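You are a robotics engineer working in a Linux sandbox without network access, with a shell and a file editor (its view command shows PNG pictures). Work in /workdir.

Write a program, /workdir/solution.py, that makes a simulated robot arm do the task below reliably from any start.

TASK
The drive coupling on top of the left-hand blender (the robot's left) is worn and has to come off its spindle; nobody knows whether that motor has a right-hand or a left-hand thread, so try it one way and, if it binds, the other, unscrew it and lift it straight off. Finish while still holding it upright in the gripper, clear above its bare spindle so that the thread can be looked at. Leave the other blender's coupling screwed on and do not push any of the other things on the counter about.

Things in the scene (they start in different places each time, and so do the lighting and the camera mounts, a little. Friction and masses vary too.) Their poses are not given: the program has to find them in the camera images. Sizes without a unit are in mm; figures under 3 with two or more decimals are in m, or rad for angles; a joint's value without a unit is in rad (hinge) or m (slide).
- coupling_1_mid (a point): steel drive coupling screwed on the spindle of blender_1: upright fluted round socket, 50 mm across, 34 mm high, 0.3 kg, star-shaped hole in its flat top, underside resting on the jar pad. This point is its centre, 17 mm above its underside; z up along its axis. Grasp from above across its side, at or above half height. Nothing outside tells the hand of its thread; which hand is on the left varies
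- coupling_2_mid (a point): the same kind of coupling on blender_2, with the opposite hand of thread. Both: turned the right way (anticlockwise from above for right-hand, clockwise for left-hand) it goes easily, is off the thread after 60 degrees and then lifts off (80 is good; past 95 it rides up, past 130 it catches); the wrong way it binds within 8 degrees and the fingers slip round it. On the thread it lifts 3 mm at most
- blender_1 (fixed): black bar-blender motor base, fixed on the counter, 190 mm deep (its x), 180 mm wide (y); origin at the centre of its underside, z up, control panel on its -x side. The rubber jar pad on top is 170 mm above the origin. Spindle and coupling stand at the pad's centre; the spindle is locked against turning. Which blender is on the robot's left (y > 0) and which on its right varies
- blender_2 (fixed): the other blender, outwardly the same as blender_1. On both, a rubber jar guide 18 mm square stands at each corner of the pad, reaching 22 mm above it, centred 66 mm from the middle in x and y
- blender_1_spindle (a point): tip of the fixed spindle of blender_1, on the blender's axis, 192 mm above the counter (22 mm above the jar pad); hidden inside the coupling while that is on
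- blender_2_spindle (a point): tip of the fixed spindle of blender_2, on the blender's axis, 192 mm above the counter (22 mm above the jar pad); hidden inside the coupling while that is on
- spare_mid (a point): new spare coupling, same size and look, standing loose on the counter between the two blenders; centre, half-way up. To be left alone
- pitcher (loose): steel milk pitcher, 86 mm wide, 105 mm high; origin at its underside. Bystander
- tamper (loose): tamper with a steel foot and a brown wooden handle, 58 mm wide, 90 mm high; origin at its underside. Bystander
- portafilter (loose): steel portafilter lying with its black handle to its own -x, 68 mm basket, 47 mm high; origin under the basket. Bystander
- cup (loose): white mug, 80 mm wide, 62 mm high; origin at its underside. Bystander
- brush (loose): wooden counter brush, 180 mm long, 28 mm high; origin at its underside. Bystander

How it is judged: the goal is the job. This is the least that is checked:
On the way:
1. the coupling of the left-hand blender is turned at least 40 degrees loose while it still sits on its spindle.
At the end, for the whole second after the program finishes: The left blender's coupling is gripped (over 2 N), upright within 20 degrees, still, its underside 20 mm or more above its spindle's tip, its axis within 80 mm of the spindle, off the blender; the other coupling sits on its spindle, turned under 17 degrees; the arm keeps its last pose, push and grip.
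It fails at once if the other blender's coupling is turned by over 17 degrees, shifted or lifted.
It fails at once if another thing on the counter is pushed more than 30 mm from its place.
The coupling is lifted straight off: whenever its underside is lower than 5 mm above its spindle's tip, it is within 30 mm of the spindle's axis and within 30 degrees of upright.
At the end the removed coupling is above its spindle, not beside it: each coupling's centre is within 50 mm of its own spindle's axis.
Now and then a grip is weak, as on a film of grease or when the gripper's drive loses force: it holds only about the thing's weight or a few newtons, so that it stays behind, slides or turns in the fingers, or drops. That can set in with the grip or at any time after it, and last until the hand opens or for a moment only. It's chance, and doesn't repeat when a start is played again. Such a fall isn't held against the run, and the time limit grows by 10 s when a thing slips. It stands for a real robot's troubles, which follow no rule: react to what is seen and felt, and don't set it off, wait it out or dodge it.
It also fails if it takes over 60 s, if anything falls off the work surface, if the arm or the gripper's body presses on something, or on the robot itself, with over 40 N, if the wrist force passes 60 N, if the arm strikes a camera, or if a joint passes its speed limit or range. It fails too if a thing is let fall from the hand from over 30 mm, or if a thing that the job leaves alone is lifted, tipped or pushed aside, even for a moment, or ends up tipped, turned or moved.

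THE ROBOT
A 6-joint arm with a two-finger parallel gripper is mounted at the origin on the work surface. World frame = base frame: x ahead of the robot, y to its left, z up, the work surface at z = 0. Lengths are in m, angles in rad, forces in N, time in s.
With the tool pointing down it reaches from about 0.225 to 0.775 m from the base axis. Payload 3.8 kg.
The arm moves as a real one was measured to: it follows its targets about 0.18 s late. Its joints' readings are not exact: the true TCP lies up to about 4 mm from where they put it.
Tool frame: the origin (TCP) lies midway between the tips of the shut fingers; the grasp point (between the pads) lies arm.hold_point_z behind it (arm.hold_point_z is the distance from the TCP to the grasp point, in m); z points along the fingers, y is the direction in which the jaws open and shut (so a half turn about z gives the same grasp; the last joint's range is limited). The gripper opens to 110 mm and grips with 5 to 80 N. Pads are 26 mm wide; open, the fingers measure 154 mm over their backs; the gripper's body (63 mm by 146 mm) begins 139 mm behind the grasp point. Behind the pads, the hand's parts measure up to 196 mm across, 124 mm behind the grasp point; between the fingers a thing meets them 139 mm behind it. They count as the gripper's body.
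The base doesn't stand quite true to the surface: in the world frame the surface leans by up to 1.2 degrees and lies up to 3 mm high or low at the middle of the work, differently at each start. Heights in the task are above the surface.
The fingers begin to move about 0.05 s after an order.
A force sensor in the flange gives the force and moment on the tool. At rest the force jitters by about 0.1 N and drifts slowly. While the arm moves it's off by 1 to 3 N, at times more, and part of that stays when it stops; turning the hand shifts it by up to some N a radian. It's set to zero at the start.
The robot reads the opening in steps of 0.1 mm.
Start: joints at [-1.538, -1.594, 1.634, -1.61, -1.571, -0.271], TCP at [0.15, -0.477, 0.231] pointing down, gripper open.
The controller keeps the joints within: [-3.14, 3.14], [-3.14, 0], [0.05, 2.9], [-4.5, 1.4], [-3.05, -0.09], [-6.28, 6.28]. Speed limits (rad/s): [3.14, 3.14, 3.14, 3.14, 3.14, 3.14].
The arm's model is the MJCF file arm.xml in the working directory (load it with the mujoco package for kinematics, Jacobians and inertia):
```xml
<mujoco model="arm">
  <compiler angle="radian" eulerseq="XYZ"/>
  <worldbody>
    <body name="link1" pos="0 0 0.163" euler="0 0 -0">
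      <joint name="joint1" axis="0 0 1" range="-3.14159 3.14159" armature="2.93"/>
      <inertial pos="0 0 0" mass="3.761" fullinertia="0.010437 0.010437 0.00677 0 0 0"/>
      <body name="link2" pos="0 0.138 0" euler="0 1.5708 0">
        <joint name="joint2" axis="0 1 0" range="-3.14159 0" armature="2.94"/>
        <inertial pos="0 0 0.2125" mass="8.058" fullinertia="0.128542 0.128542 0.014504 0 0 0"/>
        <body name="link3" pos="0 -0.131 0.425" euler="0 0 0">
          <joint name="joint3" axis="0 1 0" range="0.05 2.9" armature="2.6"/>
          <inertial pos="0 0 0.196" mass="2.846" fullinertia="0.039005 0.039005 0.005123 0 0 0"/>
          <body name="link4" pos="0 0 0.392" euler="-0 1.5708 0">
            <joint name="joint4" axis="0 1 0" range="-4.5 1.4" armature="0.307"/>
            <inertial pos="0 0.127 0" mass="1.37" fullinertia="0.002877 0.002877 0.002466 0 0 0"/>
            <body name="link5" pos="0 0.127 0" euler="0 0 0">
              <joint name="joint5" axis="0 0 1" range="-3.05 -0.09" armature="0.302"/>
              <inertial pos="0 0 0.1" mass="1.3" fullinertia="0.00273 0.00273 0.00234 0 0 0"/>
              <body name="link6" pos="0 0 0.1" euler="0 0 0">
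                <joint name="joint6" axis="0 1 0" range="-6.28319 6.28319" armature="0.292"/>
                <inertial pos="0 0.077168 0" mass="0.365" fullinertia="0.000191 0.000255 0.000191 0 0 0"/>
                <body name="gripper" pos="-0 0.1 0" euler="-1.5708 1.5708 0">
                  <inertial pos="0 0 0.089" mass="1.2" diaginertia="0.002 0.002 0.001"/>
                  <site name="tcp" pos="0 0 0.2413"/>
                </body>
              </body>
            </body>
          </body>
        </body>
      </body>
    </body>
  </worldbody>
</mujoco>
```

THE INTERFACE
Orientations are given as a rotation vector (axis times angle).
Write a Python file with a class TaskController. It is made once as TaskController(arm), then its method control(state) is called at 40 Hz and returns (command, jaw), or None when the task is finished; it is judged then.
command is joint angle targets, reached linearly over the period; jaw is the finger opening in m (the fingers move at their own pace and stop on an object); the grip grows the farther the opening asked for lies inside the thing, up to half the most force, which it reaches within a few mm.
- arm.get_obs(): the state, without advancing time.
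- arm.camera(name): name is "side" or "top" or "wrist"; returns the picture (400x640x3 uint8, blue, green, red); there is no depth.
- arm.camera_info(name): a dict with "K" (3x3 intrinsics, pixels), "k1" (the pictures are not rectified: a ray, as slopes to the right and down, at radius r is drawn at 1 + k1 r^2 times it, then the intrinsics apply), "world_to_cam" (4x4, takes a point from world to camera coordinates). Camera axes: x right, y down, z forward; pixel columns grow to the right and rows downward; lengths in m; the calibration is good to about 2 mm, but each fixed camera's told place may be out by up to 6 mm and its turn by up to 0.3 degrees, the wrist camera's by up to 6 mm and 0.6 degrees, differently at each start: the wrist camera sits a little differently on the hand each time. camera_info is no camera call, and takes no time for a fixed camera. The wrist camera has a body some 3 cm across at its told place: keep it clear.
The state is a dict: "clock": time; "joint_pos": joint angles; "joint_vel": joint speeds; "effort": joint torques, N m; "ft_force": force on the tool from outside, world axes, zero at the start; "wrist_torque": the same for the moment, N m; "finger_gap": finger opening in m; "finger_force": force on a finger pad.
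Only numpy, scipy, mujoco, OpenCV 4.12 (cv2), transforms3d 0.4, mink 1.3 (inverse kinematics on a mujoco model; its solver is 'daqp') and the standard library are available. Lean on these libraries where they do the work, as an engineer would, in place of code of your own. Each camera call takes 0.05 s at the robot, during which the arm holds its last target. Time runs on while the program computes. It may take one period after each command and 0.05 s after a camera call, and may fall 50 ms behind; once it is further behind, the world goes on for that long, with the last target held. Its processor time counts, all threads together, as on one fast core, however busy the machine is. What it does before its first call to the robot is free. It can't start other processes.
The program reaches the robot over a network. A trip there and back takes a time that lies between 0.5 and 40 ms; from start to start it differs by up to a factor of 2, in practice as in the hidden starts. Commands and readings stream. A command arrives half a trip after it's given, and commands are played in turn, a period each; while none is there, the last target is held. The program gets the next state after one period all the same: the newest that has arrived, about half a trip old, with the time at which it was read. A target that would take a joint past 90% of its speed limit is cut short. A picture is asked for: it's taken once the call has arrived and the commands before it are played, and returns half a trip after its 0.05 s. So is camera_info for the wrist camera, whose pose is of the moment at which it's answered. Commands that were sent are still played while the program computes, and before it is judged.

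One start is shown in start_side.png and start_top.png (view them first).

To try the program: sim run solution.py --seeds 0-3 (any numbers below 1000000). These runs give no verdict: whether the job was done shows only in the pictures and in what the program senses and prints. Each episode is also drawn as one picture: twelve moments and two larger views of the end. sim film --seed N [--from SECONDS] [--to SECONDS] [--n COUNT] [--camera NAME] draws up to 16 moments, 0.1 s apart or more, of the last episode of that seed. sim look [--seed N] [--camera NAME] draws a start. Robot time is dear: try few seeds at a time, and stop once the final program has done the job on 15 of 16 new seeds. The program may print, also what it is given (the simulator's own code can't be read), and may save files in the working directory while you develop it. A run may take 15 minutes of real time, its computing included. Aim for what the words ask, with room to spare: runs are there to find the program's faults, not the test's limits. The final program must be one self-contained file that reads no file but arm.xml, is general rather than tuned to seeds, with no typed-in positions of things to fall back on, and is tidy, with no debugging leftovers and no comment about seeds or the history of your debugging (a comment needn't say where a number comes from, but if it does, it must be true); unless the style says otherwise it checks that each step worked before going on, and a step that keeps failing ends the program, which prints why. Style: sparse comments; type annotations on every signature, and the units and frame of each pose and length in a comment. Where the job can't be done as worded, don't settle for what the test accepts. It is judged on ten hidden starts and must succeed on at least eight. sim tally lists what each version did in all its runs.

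View /workdir/start_side.png

View /workdir/start_top.png

```bash
cd /workdir; ls -la; cat arm.xml | head -5; sim --help; sim run --help; nproc
```

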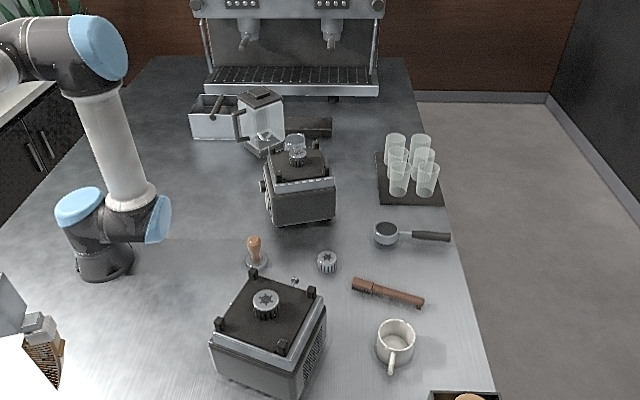

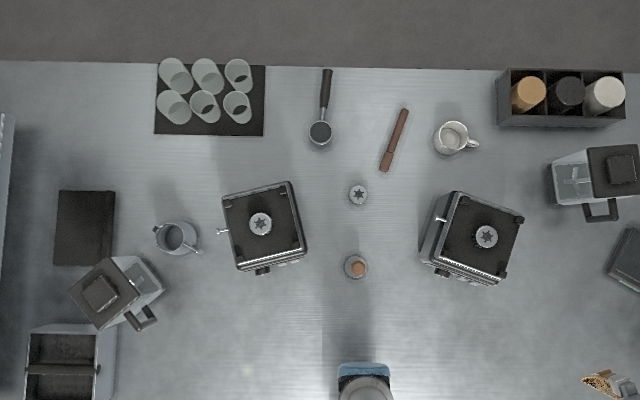

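```text
total 704
drwxr-xr-x  3 agent agent   4096 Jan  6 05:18 .
drwxr-xr-x 23 root  root    4096 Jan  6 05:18 ..
-rw-r--r--  1 agent agent   1907 Jan  1  1970 arm.xml
drwxr-xr-x  2 agent agent   4096 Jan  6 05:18 pics
-rw-r--r--  1 agent agent 378361 Jan  1  1970 start_side.png
-rw-r--r--  1 agent agent 321695 Jan  1  1970 start_top.png
<mujoco model="arm">
  <compiler angle="radian" eulerseq="XYZ"/>
  <worldbody>
    <body name="link1" pos="0 0 0.163" euler="0 0 -0">
      <joint name="joint1" axis="0 0 1" range="-3.14159 3.14159" armature="2.93"/>
usage: sim [-h] {run,look,film,tally} ...

positional arguments:
  {run,look,film,tally}

options:
  -h, --help            show this help message and exit
usage: sim run [-h] [--seeds SEEDS] [--film] program

positional arguments:
  program

options:
  -h, --help     show this help message and exit
  --seeds SEEDS
  --film
4
```

```bash
cd /workdir; mkdir -p dev; cat > dev/probe.py <<'E'
import numpy as np, cv2, pickle, time, os
class TaskController:
    def __init__(self, arm):
        self.arm=arm
        print([a for a in dir(arm) if not a.startswith('_')], arm.hold_point_z)
    def control(self, s):
        print(s)
        d={}
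        for n in ('top','side','wrist'):
            d[n]=(self.arm.camera(n), self.arm.camera_info(n))
            print(n,d[n][1])
        d['s']=s
        k=len([f for f in os.listdir('dev') if f.startswith('p_')])
        pickle.dump(d,open(f'dev/p_{time.time_ns()}.pkl','wb'))
        return None
E
sim run dev/probe.py --seeds 0; sim look --help; ls dev pics
```

```text
seed 0: ran (1.47 s)
  peaks (forces smoothed over 0.04 s; joint_speed as a share of its limit): {'wrist_N': 0.02, 'joint_speed': 0.0}
  printed:
    ['Unreachable', 'camera', 'camera_info', 'get_obs', 'hold_point_z'] 0.0189
    {'clock': 0.0, 'joint_pos': array([-1.538304, -1.594296,  1.633812, -1.610304, -1.5708  , -0.271308]), 'joint_vel': array([ 0.00160343, -0.00053811, -0.00198848, -0.00117327, -0.0013444 ,
            0.0001717 ]), 'effort': array([-1.49613187e-01, -2.29774841e+01, -2.45873419e+01, -2.86291414e+00,
           -9.73965624e-03,  1.23314243e-02]), 'ft_force': array([0., 0., 0.]), 'wrist_torque': array([-6.70160379e-05, -9.42937064e-04,  5.70392436e-04]), 'finger_force': 0.0, 'finger_gap': 0.11055899999999999}
    top {'K': array([[469.7868094 ,   0.        , 314.68771482],
           [  0.        , 469.7868094 , 192.46209479],
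           [  0.        ,   0.        ,   1.        ]]), 'k1': -0.00843555958875226, 'world_to_cam': array([[-0.00733031, -0.99993106, -0.0091728 ,  0.10343368],
           [-0.99108039,  0.00848545, -0.13299499,  0.60829231],
           [ 0.13306365,  0.00811609, -0.99107426,  1.19420436],
           [ 0.        ,  0.        ,  0.        ,  1.        ]])}
    side {'K': array([[432.49303051,   0.        , 317.61005275],
           [  0.        , 432.49303051, 199.17815488],
           [  0.        ,   0.        ,   1.        ]]), 'k1': -0.025445223896990925, 'world_to_cam': array([[ 0.99939703,  0.03408717,  0.00660545, -0.60161261],
           [ 0.02659756, -0.62929887, -0.77670812,  0.15106148],
           [-0.02231898,  0.77641548, -0.62982606,  1.1574774 ],
           [ 0.        ,  0.        ,  0.        ,  1.        ]])}
    wrist {'K': array([[400.18316192,   0.        , 320.4556984 ],
           [  0.        , 400.18316192, 206.02750078],
           [  0.        ,   0.        ,   1.        ]]), 'k1': -0.018900690698622546, 'world_to_cam': array([[-0.95415   , -0.29932694,  0.00107304, -0.00261005],
           [-0.29079402,  0.92778805,  0.2337695 ,  0.45628579],
           [-0.07096906,  0.22273913, -0.97229145,  0.57459688],
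           [ 0.        ,  0.        ,  0.        ,  1.        ]])}
1 run
usage: sim look [-h] [--seed SEED] [--camera CAMERA]

options:
  -h, --help       show this help message and exit
  --seed SEED
  --camera CAMERA
dev:
p_1799212734341735375.pkl
probe.py

pics:
```

```bash
cd /workdir; sim run dev/probe.py --seeds 1-11 >/dev/null; cat > dev/v.py <<'E'
import pickle,glob,cv2,numpy as np,mujoco
fs=sorted(glob.glob('dev/p_*.pkl'))
D=[pickle.load(open(f,'rb')) for f in fs]
cv2.imwrite('dev/tops.png',np.vstack([np.hstack([d['top'][0] for d in D[i:i+3]]) for i in range(0,12,3)]))
cv2.imwrite('dev/sides.png',np.vstack([np.hstack([d['side'][0] for d in D[i:i+3]]) for i in range(0,12,3)]))
cv2.imwrite('dev/wr.png',D[0]['wrist'][0])
m=mujoco.MjModel.from_xml_path('arm.xml');da=mujoco.MjData(m)
np.set_printoptions(precision=4,suppress=True)
for d in D:
    da.qpos[:]=d['s']['joint_pos'];mujoco.mj_kinematics(m,da)
    T=np.eye(4);T[:3,:3]=da.site_xmat[0].reshape(3,3);T[:3,3]=da.site_xpos[0]
    X=np.linalg.inv(T)@np.linalg.inv(d['wrist'][1]['world_to_cam'])
    print([np.linalg.inv(d[n][1]['world_to_cam'])[:3,3] for n in('top','side')],X[:3,3],X[:3,2])
print(T,X)
E
python3 dev/v.py
```

View /workdir/dev/tops.png

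View /workdir/dev/sides.png

View /workdir/dev/wr.png

```text
[array([0.4447, 0.0886, 1.2654]), array([ 0.6231, -0.7831,  0.8503])] [-0.078  -0.002  -0.2209] [ 0.2338 -0.0011  0.9723]
[array([0.4257, 0.106 , 1.2848]), array([ 0.5854, -0.7547,  0.851 ])] [-0.078  -0.002  -0.2209] [ 0.2338 -0.0011  0.9723]
[array([0.4337, 0.1123, 1.2882]), array([ 0.6155, -0.7676,  0.8811])] [-0.078  -0.002  -0.2209] [ 0.2338 -0.0011  0.9723]
[array([0.443 , 0.1047, 1.2921]), array([ 0.6484, -0.7833,  0.892 ])] [-0.078  -0.002  -0.2209] [ 0.2338 -0.0011  0.9723]
[array([0.4481, 0.1146, 1.2863]), array([ 0.6368, -0.7583,  0.8721])] [-0.078  -0.002  -0.2209] [ 0.2338 -0.0011  0.9723]
[array([0.4372, 0.1032, 1.2742]), array([ 0.6057, -0.7775,  0.8614])] [-0.078  -0.002  -0.2209] [ 0.2338 -0.0011  0.9723]
[array([0.4821, 0.0946, 1.2814]), array([ 0.6353, -0.7761,  0.8696])] [-0.078  -0.002  -0.2209] [ 0.2338 -0.0011  0.9723]
[array([0.4117, 0.0832, 1.2674]), array([ 0.5962, -0.792 ,  0.865 ])] [-0.078  -0.002  -0.2209] [ 0.2338 -0.0011  0.9723]
[array([0.4676, 0.1238, 1.2804]), array([ 0.6436, -0.7704,  0.897 ])] [-0.078  -0.002  -0.2209] [ 0.2338 -0.0011  0.9723]
[array([0.4545, 0.1217, 1.2897]), array([ 0.6478, -0.7508,  0.8849])] [-0.078  -0.002  -0.2209] [ 0.2338 -0.0011  0.9723]
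[array([0.4812, 0.0937, 1.2972]), array([ 0.652 , -0.7615,  0.8907])] [-0.078  -0.002  -0.2209] [ 0.2338 -0.0011  0.9723]
[array([0.4237, 0.1136, 1.2905]), array([ 0.6225, -0.7698,  0.9035])] [-0.078  -0.002  -0.2209] [ 0.2338 -0.0011  0.9723]
[[-0.2991  0.9542  0.      0.1496]
 [ 0.9542  0.2991 -0.     -0.4771]
 [-0.     -0.     -1.      0.2311]
 [ 0.      0.      0.      1.    ]] [[-0.0002  0.9723  0.2338 -0.078 ]
 [-1.      0.0001 -0.0011 -0.002 ]
 [-0.0011 -0.2338  0.9723 -0.2209]
 [ 0.      0.      0.      1.    ]]
```

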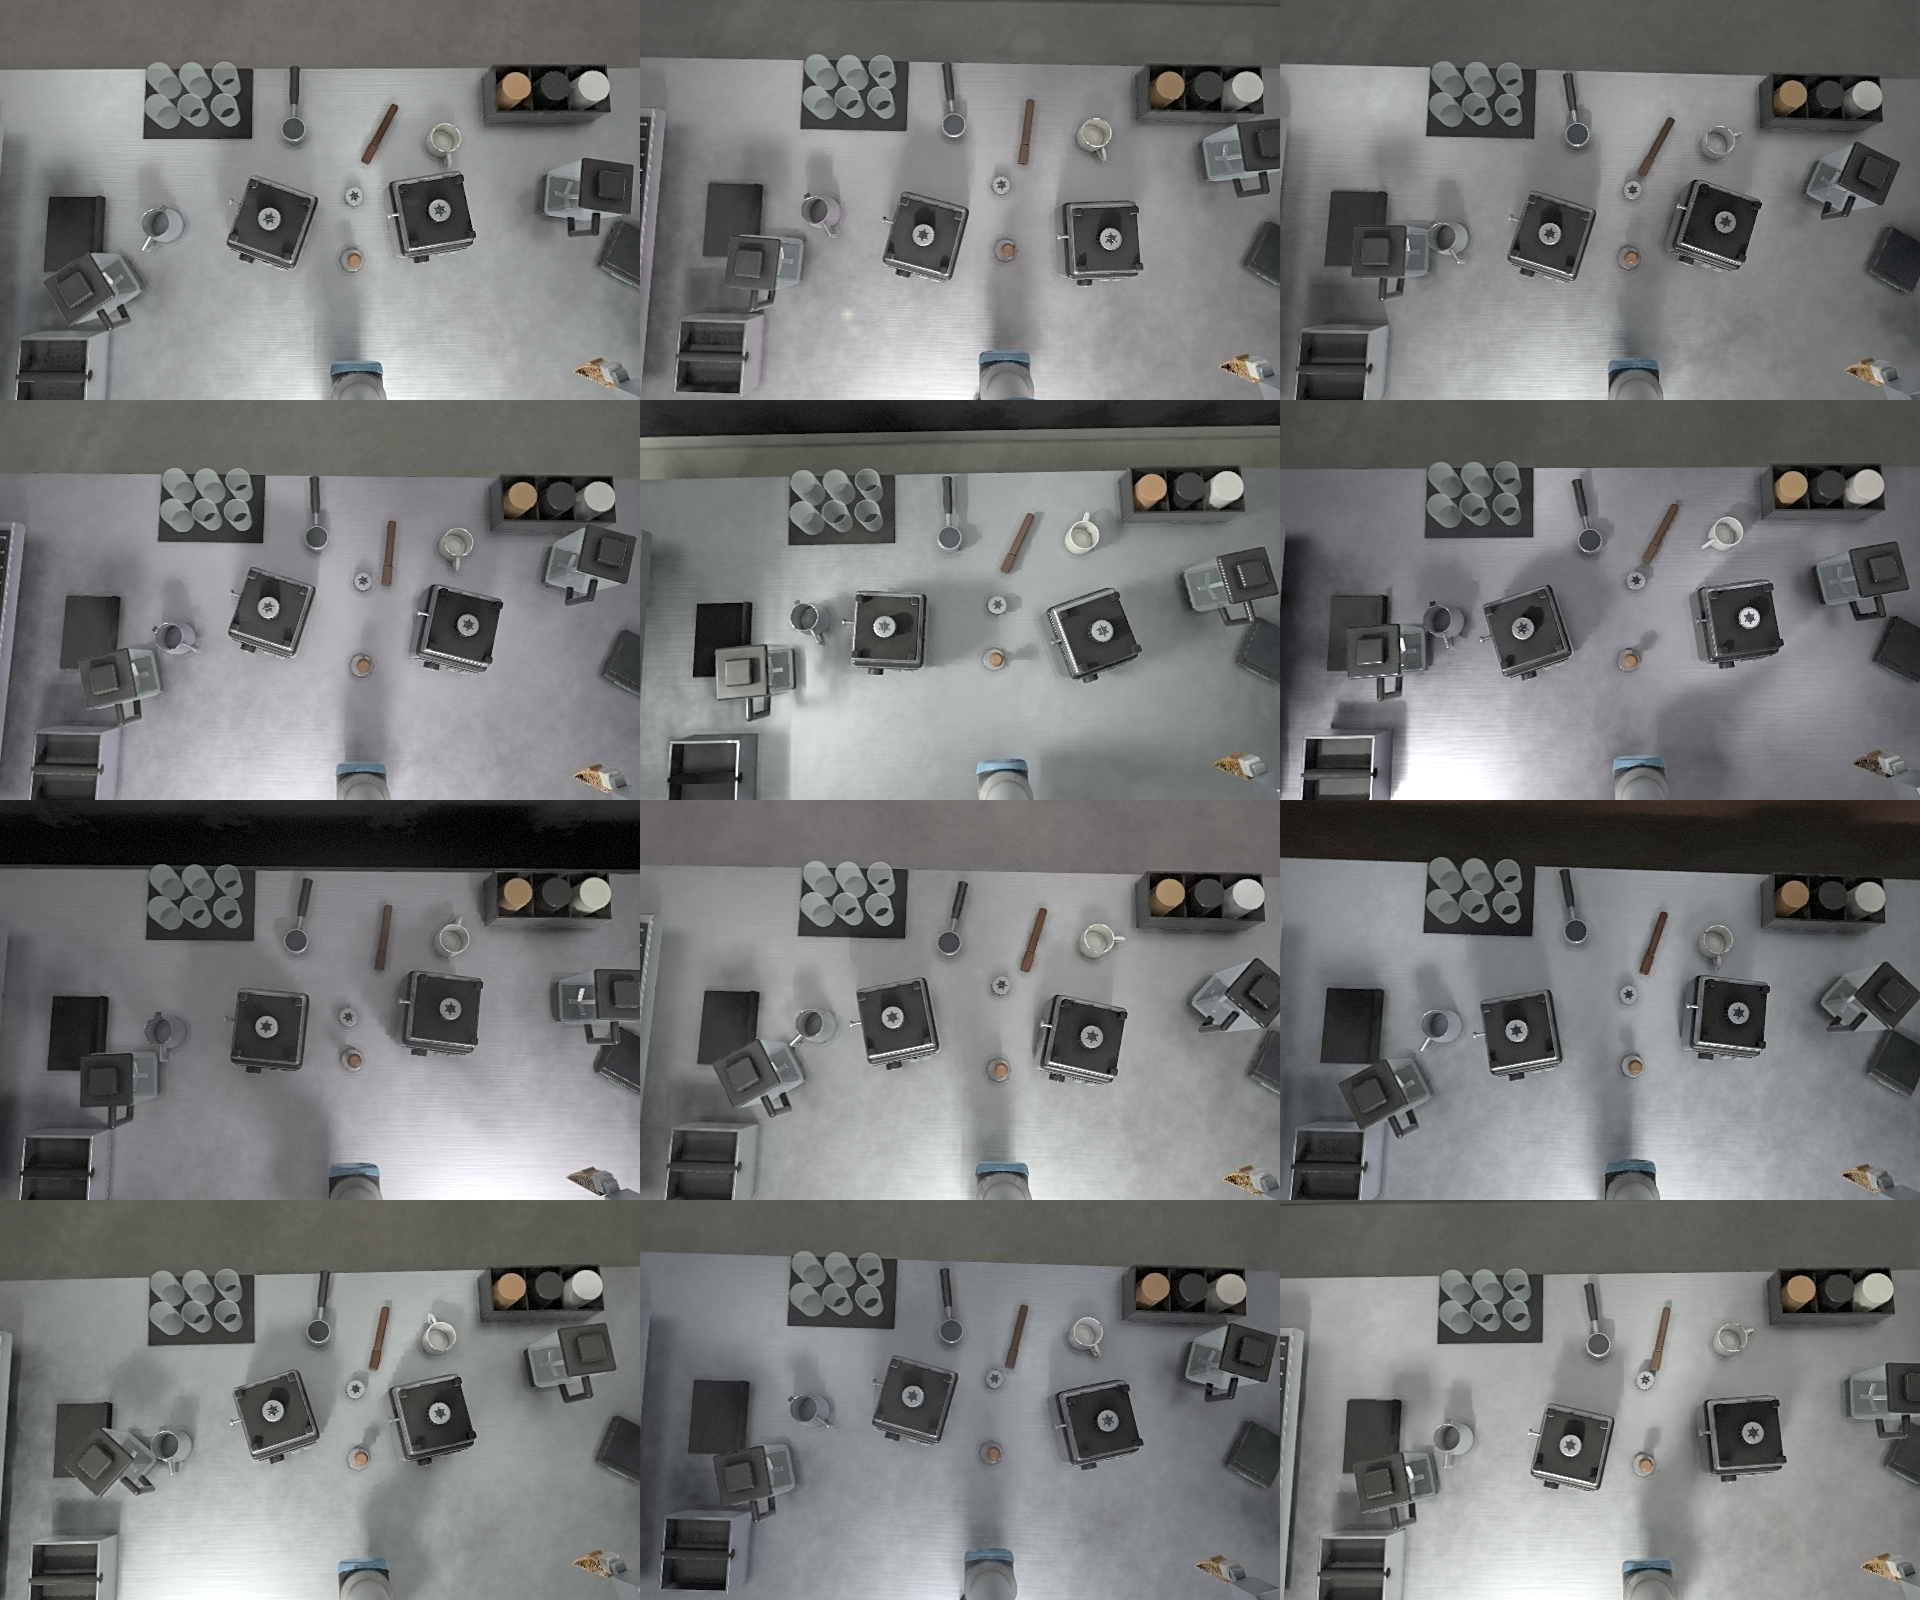

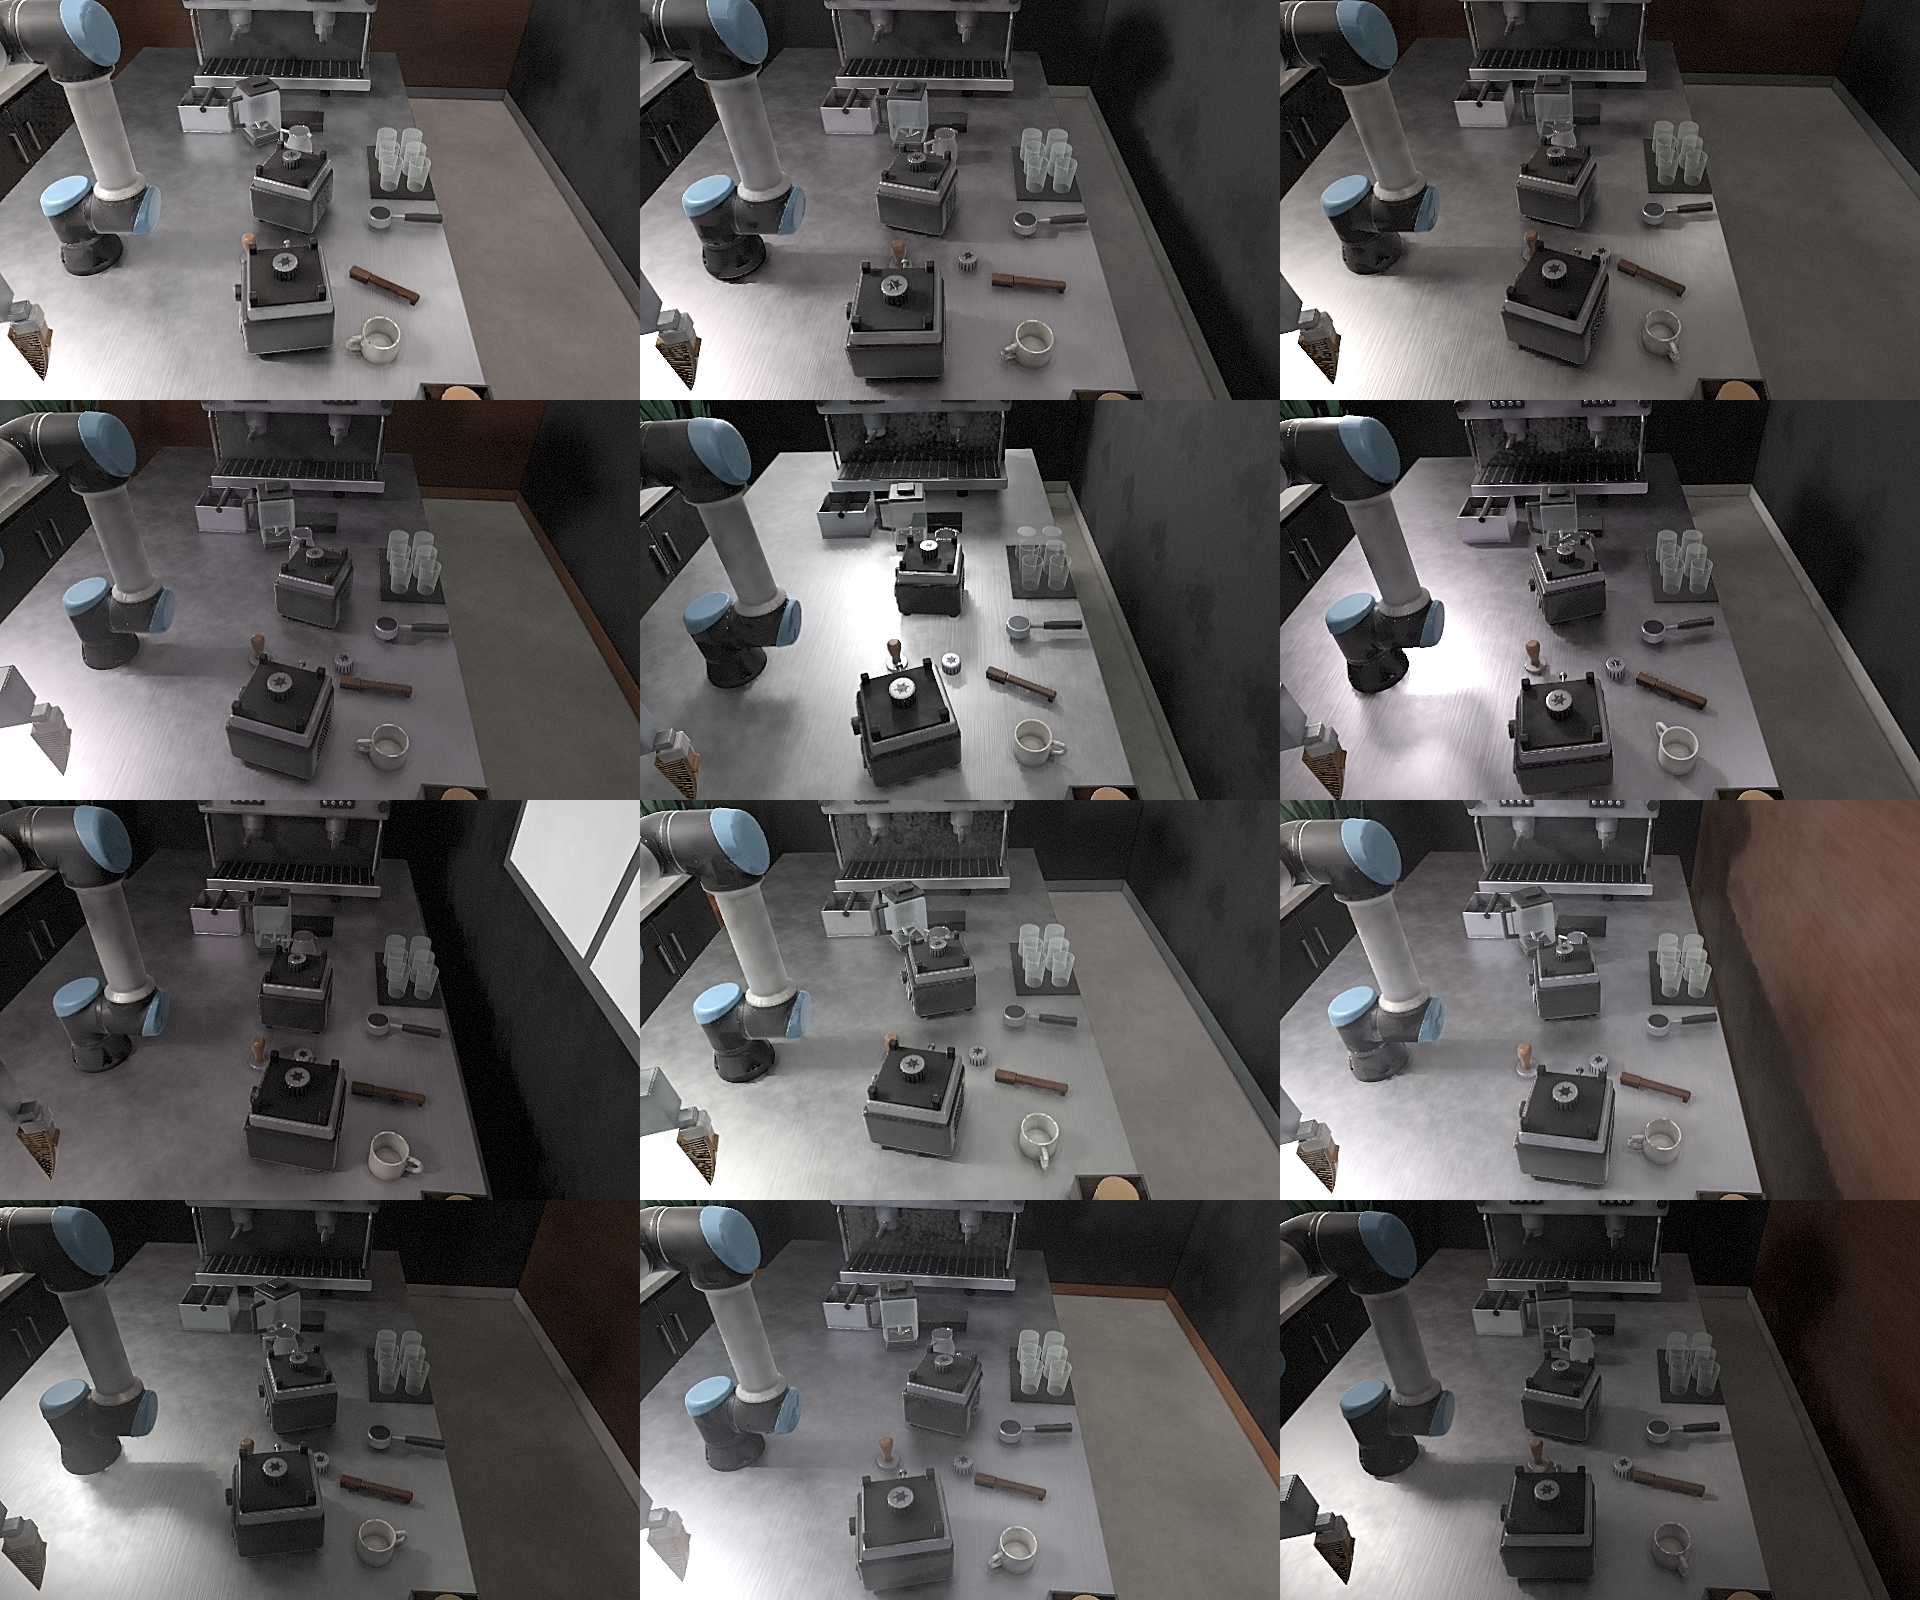

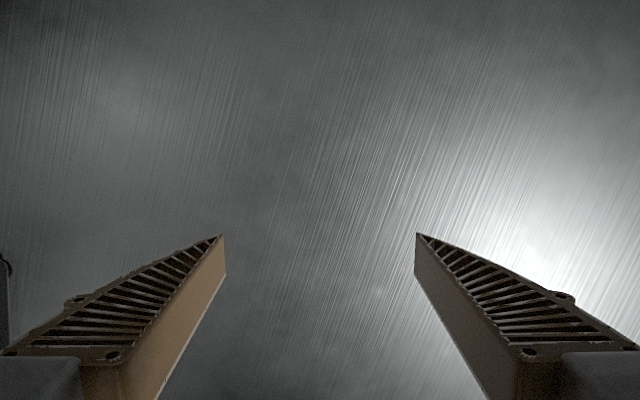

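```bash
cd /workdir; cat > dev/base.py <<'E'
from __future__ import annotations
from dataclasses import dataclass
from typing import Any, Generator
import cv2, mink, mujoco, numpy as np
from scipy.spatial.transform import Rotation
DT=0.025
RADIUS=0.025; TOP=0.204
@dataclass
class View:
    grey: np.ndarray
    K: np.ndarray
    k1: float
    world_to_cam: np.ndarray
    def sample(self, pts):
        c = pts @ self.world_to_cam[:3,:3].T + self.world_to_cam[:3,3]
        s = c[...,:2]/c[...,2:]
        s = s*(1+self.k1*(s**2).sum(-1,keepdims=True))
        px=(s@self.K[:2,:2].T+self.K[:2,2]).astype(np.float32)
        return cv2.remap(self.grey,px,None,cv2.INTER_LINEAR,borderMode=cv2.BORDER_REPLICATE)
def mkview(img,info):
    return View(cv2.cvtColor(img,cv2.COLOR_BGR2GRAY).astype(np.float32),np.array(info['K']),info['k1'],np.array(info['world_to_cam']))
def find_disc(view,xr,yr,z,step):
    xs,ys=np.arange(*xr,step),np.arange(*yr,step)
    g=np.stack(np.meshgrid(xs,ys,[z],indexing='ij'),-1)[:,:,0]
    plan=view.sample(g)
    n=int(0.05/step)
    r=np.hypot(*np.mgrid[-n:n+1,-n:n+1])*step
    t=((r>0.010)&(r<RADIUS)).astype(np.float32); t[r<=0.01]=0.4
    sc=cv2.matchTemplate(plan,t,cv2.TM_CCOEFF_NORMED)
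    i,j=np.unravel_index(sc.argmax(),sc.shape)
    s2=sc.copy(); s2[max(0,i-n):i+n,max(0,j-n):j+n]=0
    return g[i+n,j+n],sc.max(),s2.max()
class Kin:
    def __init__(self):
        self.m=mujoco.MjModel.from_xml_path('arm.xml'); self.c=mink.Configuration(self.m)
        self.t=mink.FrameTask('tcp','site',1.0,1.0)
    def fk(self,q):
        self.c.update(q); T=self.c.get_transform_frame_to_world('tcp','site').as_matrix()
        return T[:3,3].copy(), np.arctan2(T[1,0],T[0,0])
    def ik(self,q,p,yaw):
        self.c.update(q)
        R=mink.SO3.from_z_radians(yaw)@mink.SO3.from_x_radians(np.pi)
        self.t.set_target(mink.SE3.from_rotation_and_translation(R,p))
        for _ in range(3):
            self.c.integrate_inplace(mink.solve_ik(self.c,[self.t],1.0,'daqp',damping=1e-6),1.0)
        return self.c.q.copy()
E
cat > dev/t1.py <<'E'
import sys;sys.path.insert(0,'dev')
from base import *
import pickle,glob
for f in sorted(glob.glob('dev/p_*.pkl')):
    d=pickle.load(open(f,'rb'));v=mkview(*d['top'])
    print(find_disc(v,(0.15,0.83),(-0.05,0.6),TOP,0.002),find_disc(v,(0.15,0.83),(-0.6,0.05),TOP,0.002))
E
python3 dev/t1.py
cat dev/base.py > dev/e1.py; cat >> dev/e1.py <<'E'
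import pickle,time
class TaskController:
    def __init__(self,arm):
        self.arm=arm; self.k=Kin(); self.g=self.run(); self.jaw=0.11; self.log=[]; self.pics=[]; self.tag=''
    def control(self,s):
        self.s=s
        try: next(self.g)
        except StopIteration:
            pickle.dump((self.log,self.pics),open(f'dev/e_{time.time_ns()}.pkl','wb')); return None
        self.q=self.k.ik(self.q,self.p,self.yaw)
        pm,ym=self.k.fk(s['joint_pos'])
        self.log.append((self.tag,s['clock'],self.p.copy(),self.yaw,pm,ym,s['ft_force'],s['wrist_torque'],s['finger_gap'],s['finger_force']))
        return self.q,self.jaw
    def move(self,p,yaw,T):
        p0,y0=self.p.copy(),self.yaw;n=int(T/DT)
        for i in range(1,n+1):
            u=i/n;u=u**3*(10-15*u+6*u*u);self.p=p0+(p-p0)*u;self.yaw=y0+(yaw-y0)*u;yield
    def wait(self,T):
        for _ in range(int(T/DT)): yield
    def pic(self):
        im=self.arm.camera('wrist');inf=self.arm.camera_info('wrist');self.pics.append((self.tag,im,inf,self.arm.get_obs()));return mkview(im,inf)
    def run(self):
        self.q=self.s['joint_pos'].copy();self.p,self.yaw=self.k.fk(self.q)
        c,sc,_=find_disc(mkview(self.arm.camera('top'),self.arm.camera_info('top')),(0.15,0.83),(-0.05,0.6),TOP,0.002)
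        print(c,sc,self.yaw)
        yield from self.move(np.r_[self.p[:2],0.31],self.yaw,0.8)
        yield from self.move(np.r_[c[:2],0.31],np.pi/2,2.5)
        self.jaw=0.08
        h=c+[0,0,0.03];E=[]
        for y in (0.5,1.5,1.0):
            yield from self.move(h,np.pi*y,2.0);yield from self.wait(0.5)
            e=find_disc(self.pic(),(c[0]-.08,c[0]+.08),(c[1]-.08,c[1]+.08),TOP,0.0005);print(e);E.append(e[0])
        c=(E[0]+E[1])/2
        yield from self.move(c+[0,0,-0.015],np.pi,1.2);yield from self.wait(0.5)
        self.tag='touch';self.pic()
        f0=self.s['ft_force'][2]
        while self.s['ft_force'][2]-f0<4 and self.p[2]>TOP-0.05:
            self.p[2]-=0.01*DT;yield
        z=self.k.fk(self.s['joint_pos'])[0][2];print('pad',z)
        yield from self.move(np.r_[c[:2],z+0.006],np.pi,0.4);yield from self.wait(0.5);self.pic()
        self.tag='grip';self.jaw=0.04;yield from self.wait(1.2);self.pic()
        self.tag='turn'
        for a in (15,0,-15,0):
            yield from self.move(self.p,np.pi+np.radians(a),1.0);yield from self.wait(0.4);self.pic()
E
sim run dev/e1.py --seeds 0-1
```

```text
(array([0.528, 0.202, 0.204]), np.float32(0.9178099), np.float32(0.45262307)) (array([ 0.546, -0.184,  0.204]), np.float32(0.92898315), np.float32(0.44323105))
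(array([0.466, 0.194, 0.204]), np.float32(0.8842576), np.float32(0.43483302)) (array([ 0.466, -0.234,  0.204]), np.float32(0.90469366), np.float32(0.49143505))
(array([0.492, 0.204, 0.204]), np.float32(0.89243275), np.float32(0.43988132)) (array([ 0.526, -0.202,  0.204]), np.float32(0.9197338), np.float32(0.49095833))
(array([0.554, 0.226, 0.204]), np.float32(0.90682554), np.float32(0.4556261)) (array([ 0.518, -0.236,  0.204]), np.float32(0.93456316), np.float32(0.6022218))
(array([0.51 , 0.278, 0.204]), np.float32(0.91273034), np.float32(0.42236838)) (array([ 0.49 , -0.222,  0.204]), np.float32(0.9399273), np.float32(0.47369164))
(array([0.496, 0.268, 0.204]), np.float32(0.84465957), np.float32(0.41433418)) (array([ 0.512, -0.25 ,  0.204]), np.float32(0.9209391), np.float32(0.47688243))
(array([0.514, 0.206, 0.204]), np.float32(0.93216664), np.float32(0.49116498)) (array([ 0.56 , -0.214,  0.204]), np.float32(0.9190739), np.float32(0.3857788))
(array([0.518, 0.26 , 0.204]), np.float32(0.9276803), np.float32(0.45354465)) (array([ 0.486, -0.19 ,  0.204]), np.float32(0.92174745), np.float32(0.4740985))
(array([0.496, 0.272, 0.204]), np.float32(0.89478546), np.float32(0.4577641)) (array([ 0.548, -0.238,  0.204]), np.float32(0.9409477), np.float32(0.46627977))
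(array([0.556, 0.208, 0.204]), np.float32(0.90158767), np.float32(0.439077)) (array([ 0.54 , -0.18 ,  0.204]), np.float32(0.9285528), np.float32(0.5139401))
(array([0.558, 0.194, 0.204]), np.float32(0.92287314), np.float32(0.44609538)) (array([ 0.514, -0.262,  0.204]), np.float32(0.9379559), np.float32(0.6164379))
(array([0.458, 0.178, 0.204]), np.float32(0.9057828), np.float32(0.4355663)) (array([ 0.484, -0.242,  0.204]), np.float32(0.94426113), np.float32(0.55435246))
seed 0: ran (23.77 s)
  peaks (forces smoothed over 0.04 s; joint_speed as a share of its limit): {'wrist_N': 9.63, 'joint_speed': 0.89}
  printed:
    [0.528 0.202 0.204] 0.9178099 1.8745929804187949
    (array([0.5225, 0.2075, 0.204 ]), np.float32(0.8609712), np.float32(0.0))
    (array([0.5255, 0.1985, 0.204 ]), np.float32(0.81190115), np.float32(0.0))
    (array([0.5195, 0.2015, 0.204 ]), np.float32(0.83748776), np.float32(0.0))
    pad 0.17387880317392518
seed 1: ran (24.05 s)
  peaks (forces smoothed over 0.04 s; joint_speed as a share of its limit): {'wrist_N': 11.22, 'joint_speed': 0.89}
  printed:
    [0.51  0.278 0.204] 0.91273034 1.8745809803856592
    (array([0.518 , 0.2765, 0.204 ]), np.float32(0.88322175), np.float32(0.0))
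    (array([0.51 , 0.271, 0.204]), np.float32(0.8543723), np.float32(0.0))
    (array([0.5115, 0.278 , 0.204 ]), np.float32(0.75231564), np.float32(0.0))
    pad 0.1708665151091451
seed 0 drawn, picture: /workdir/pics/film_14_0.png
seed 1 drawn, picture: /workdir/pics/film_14_1.png
2 run
```

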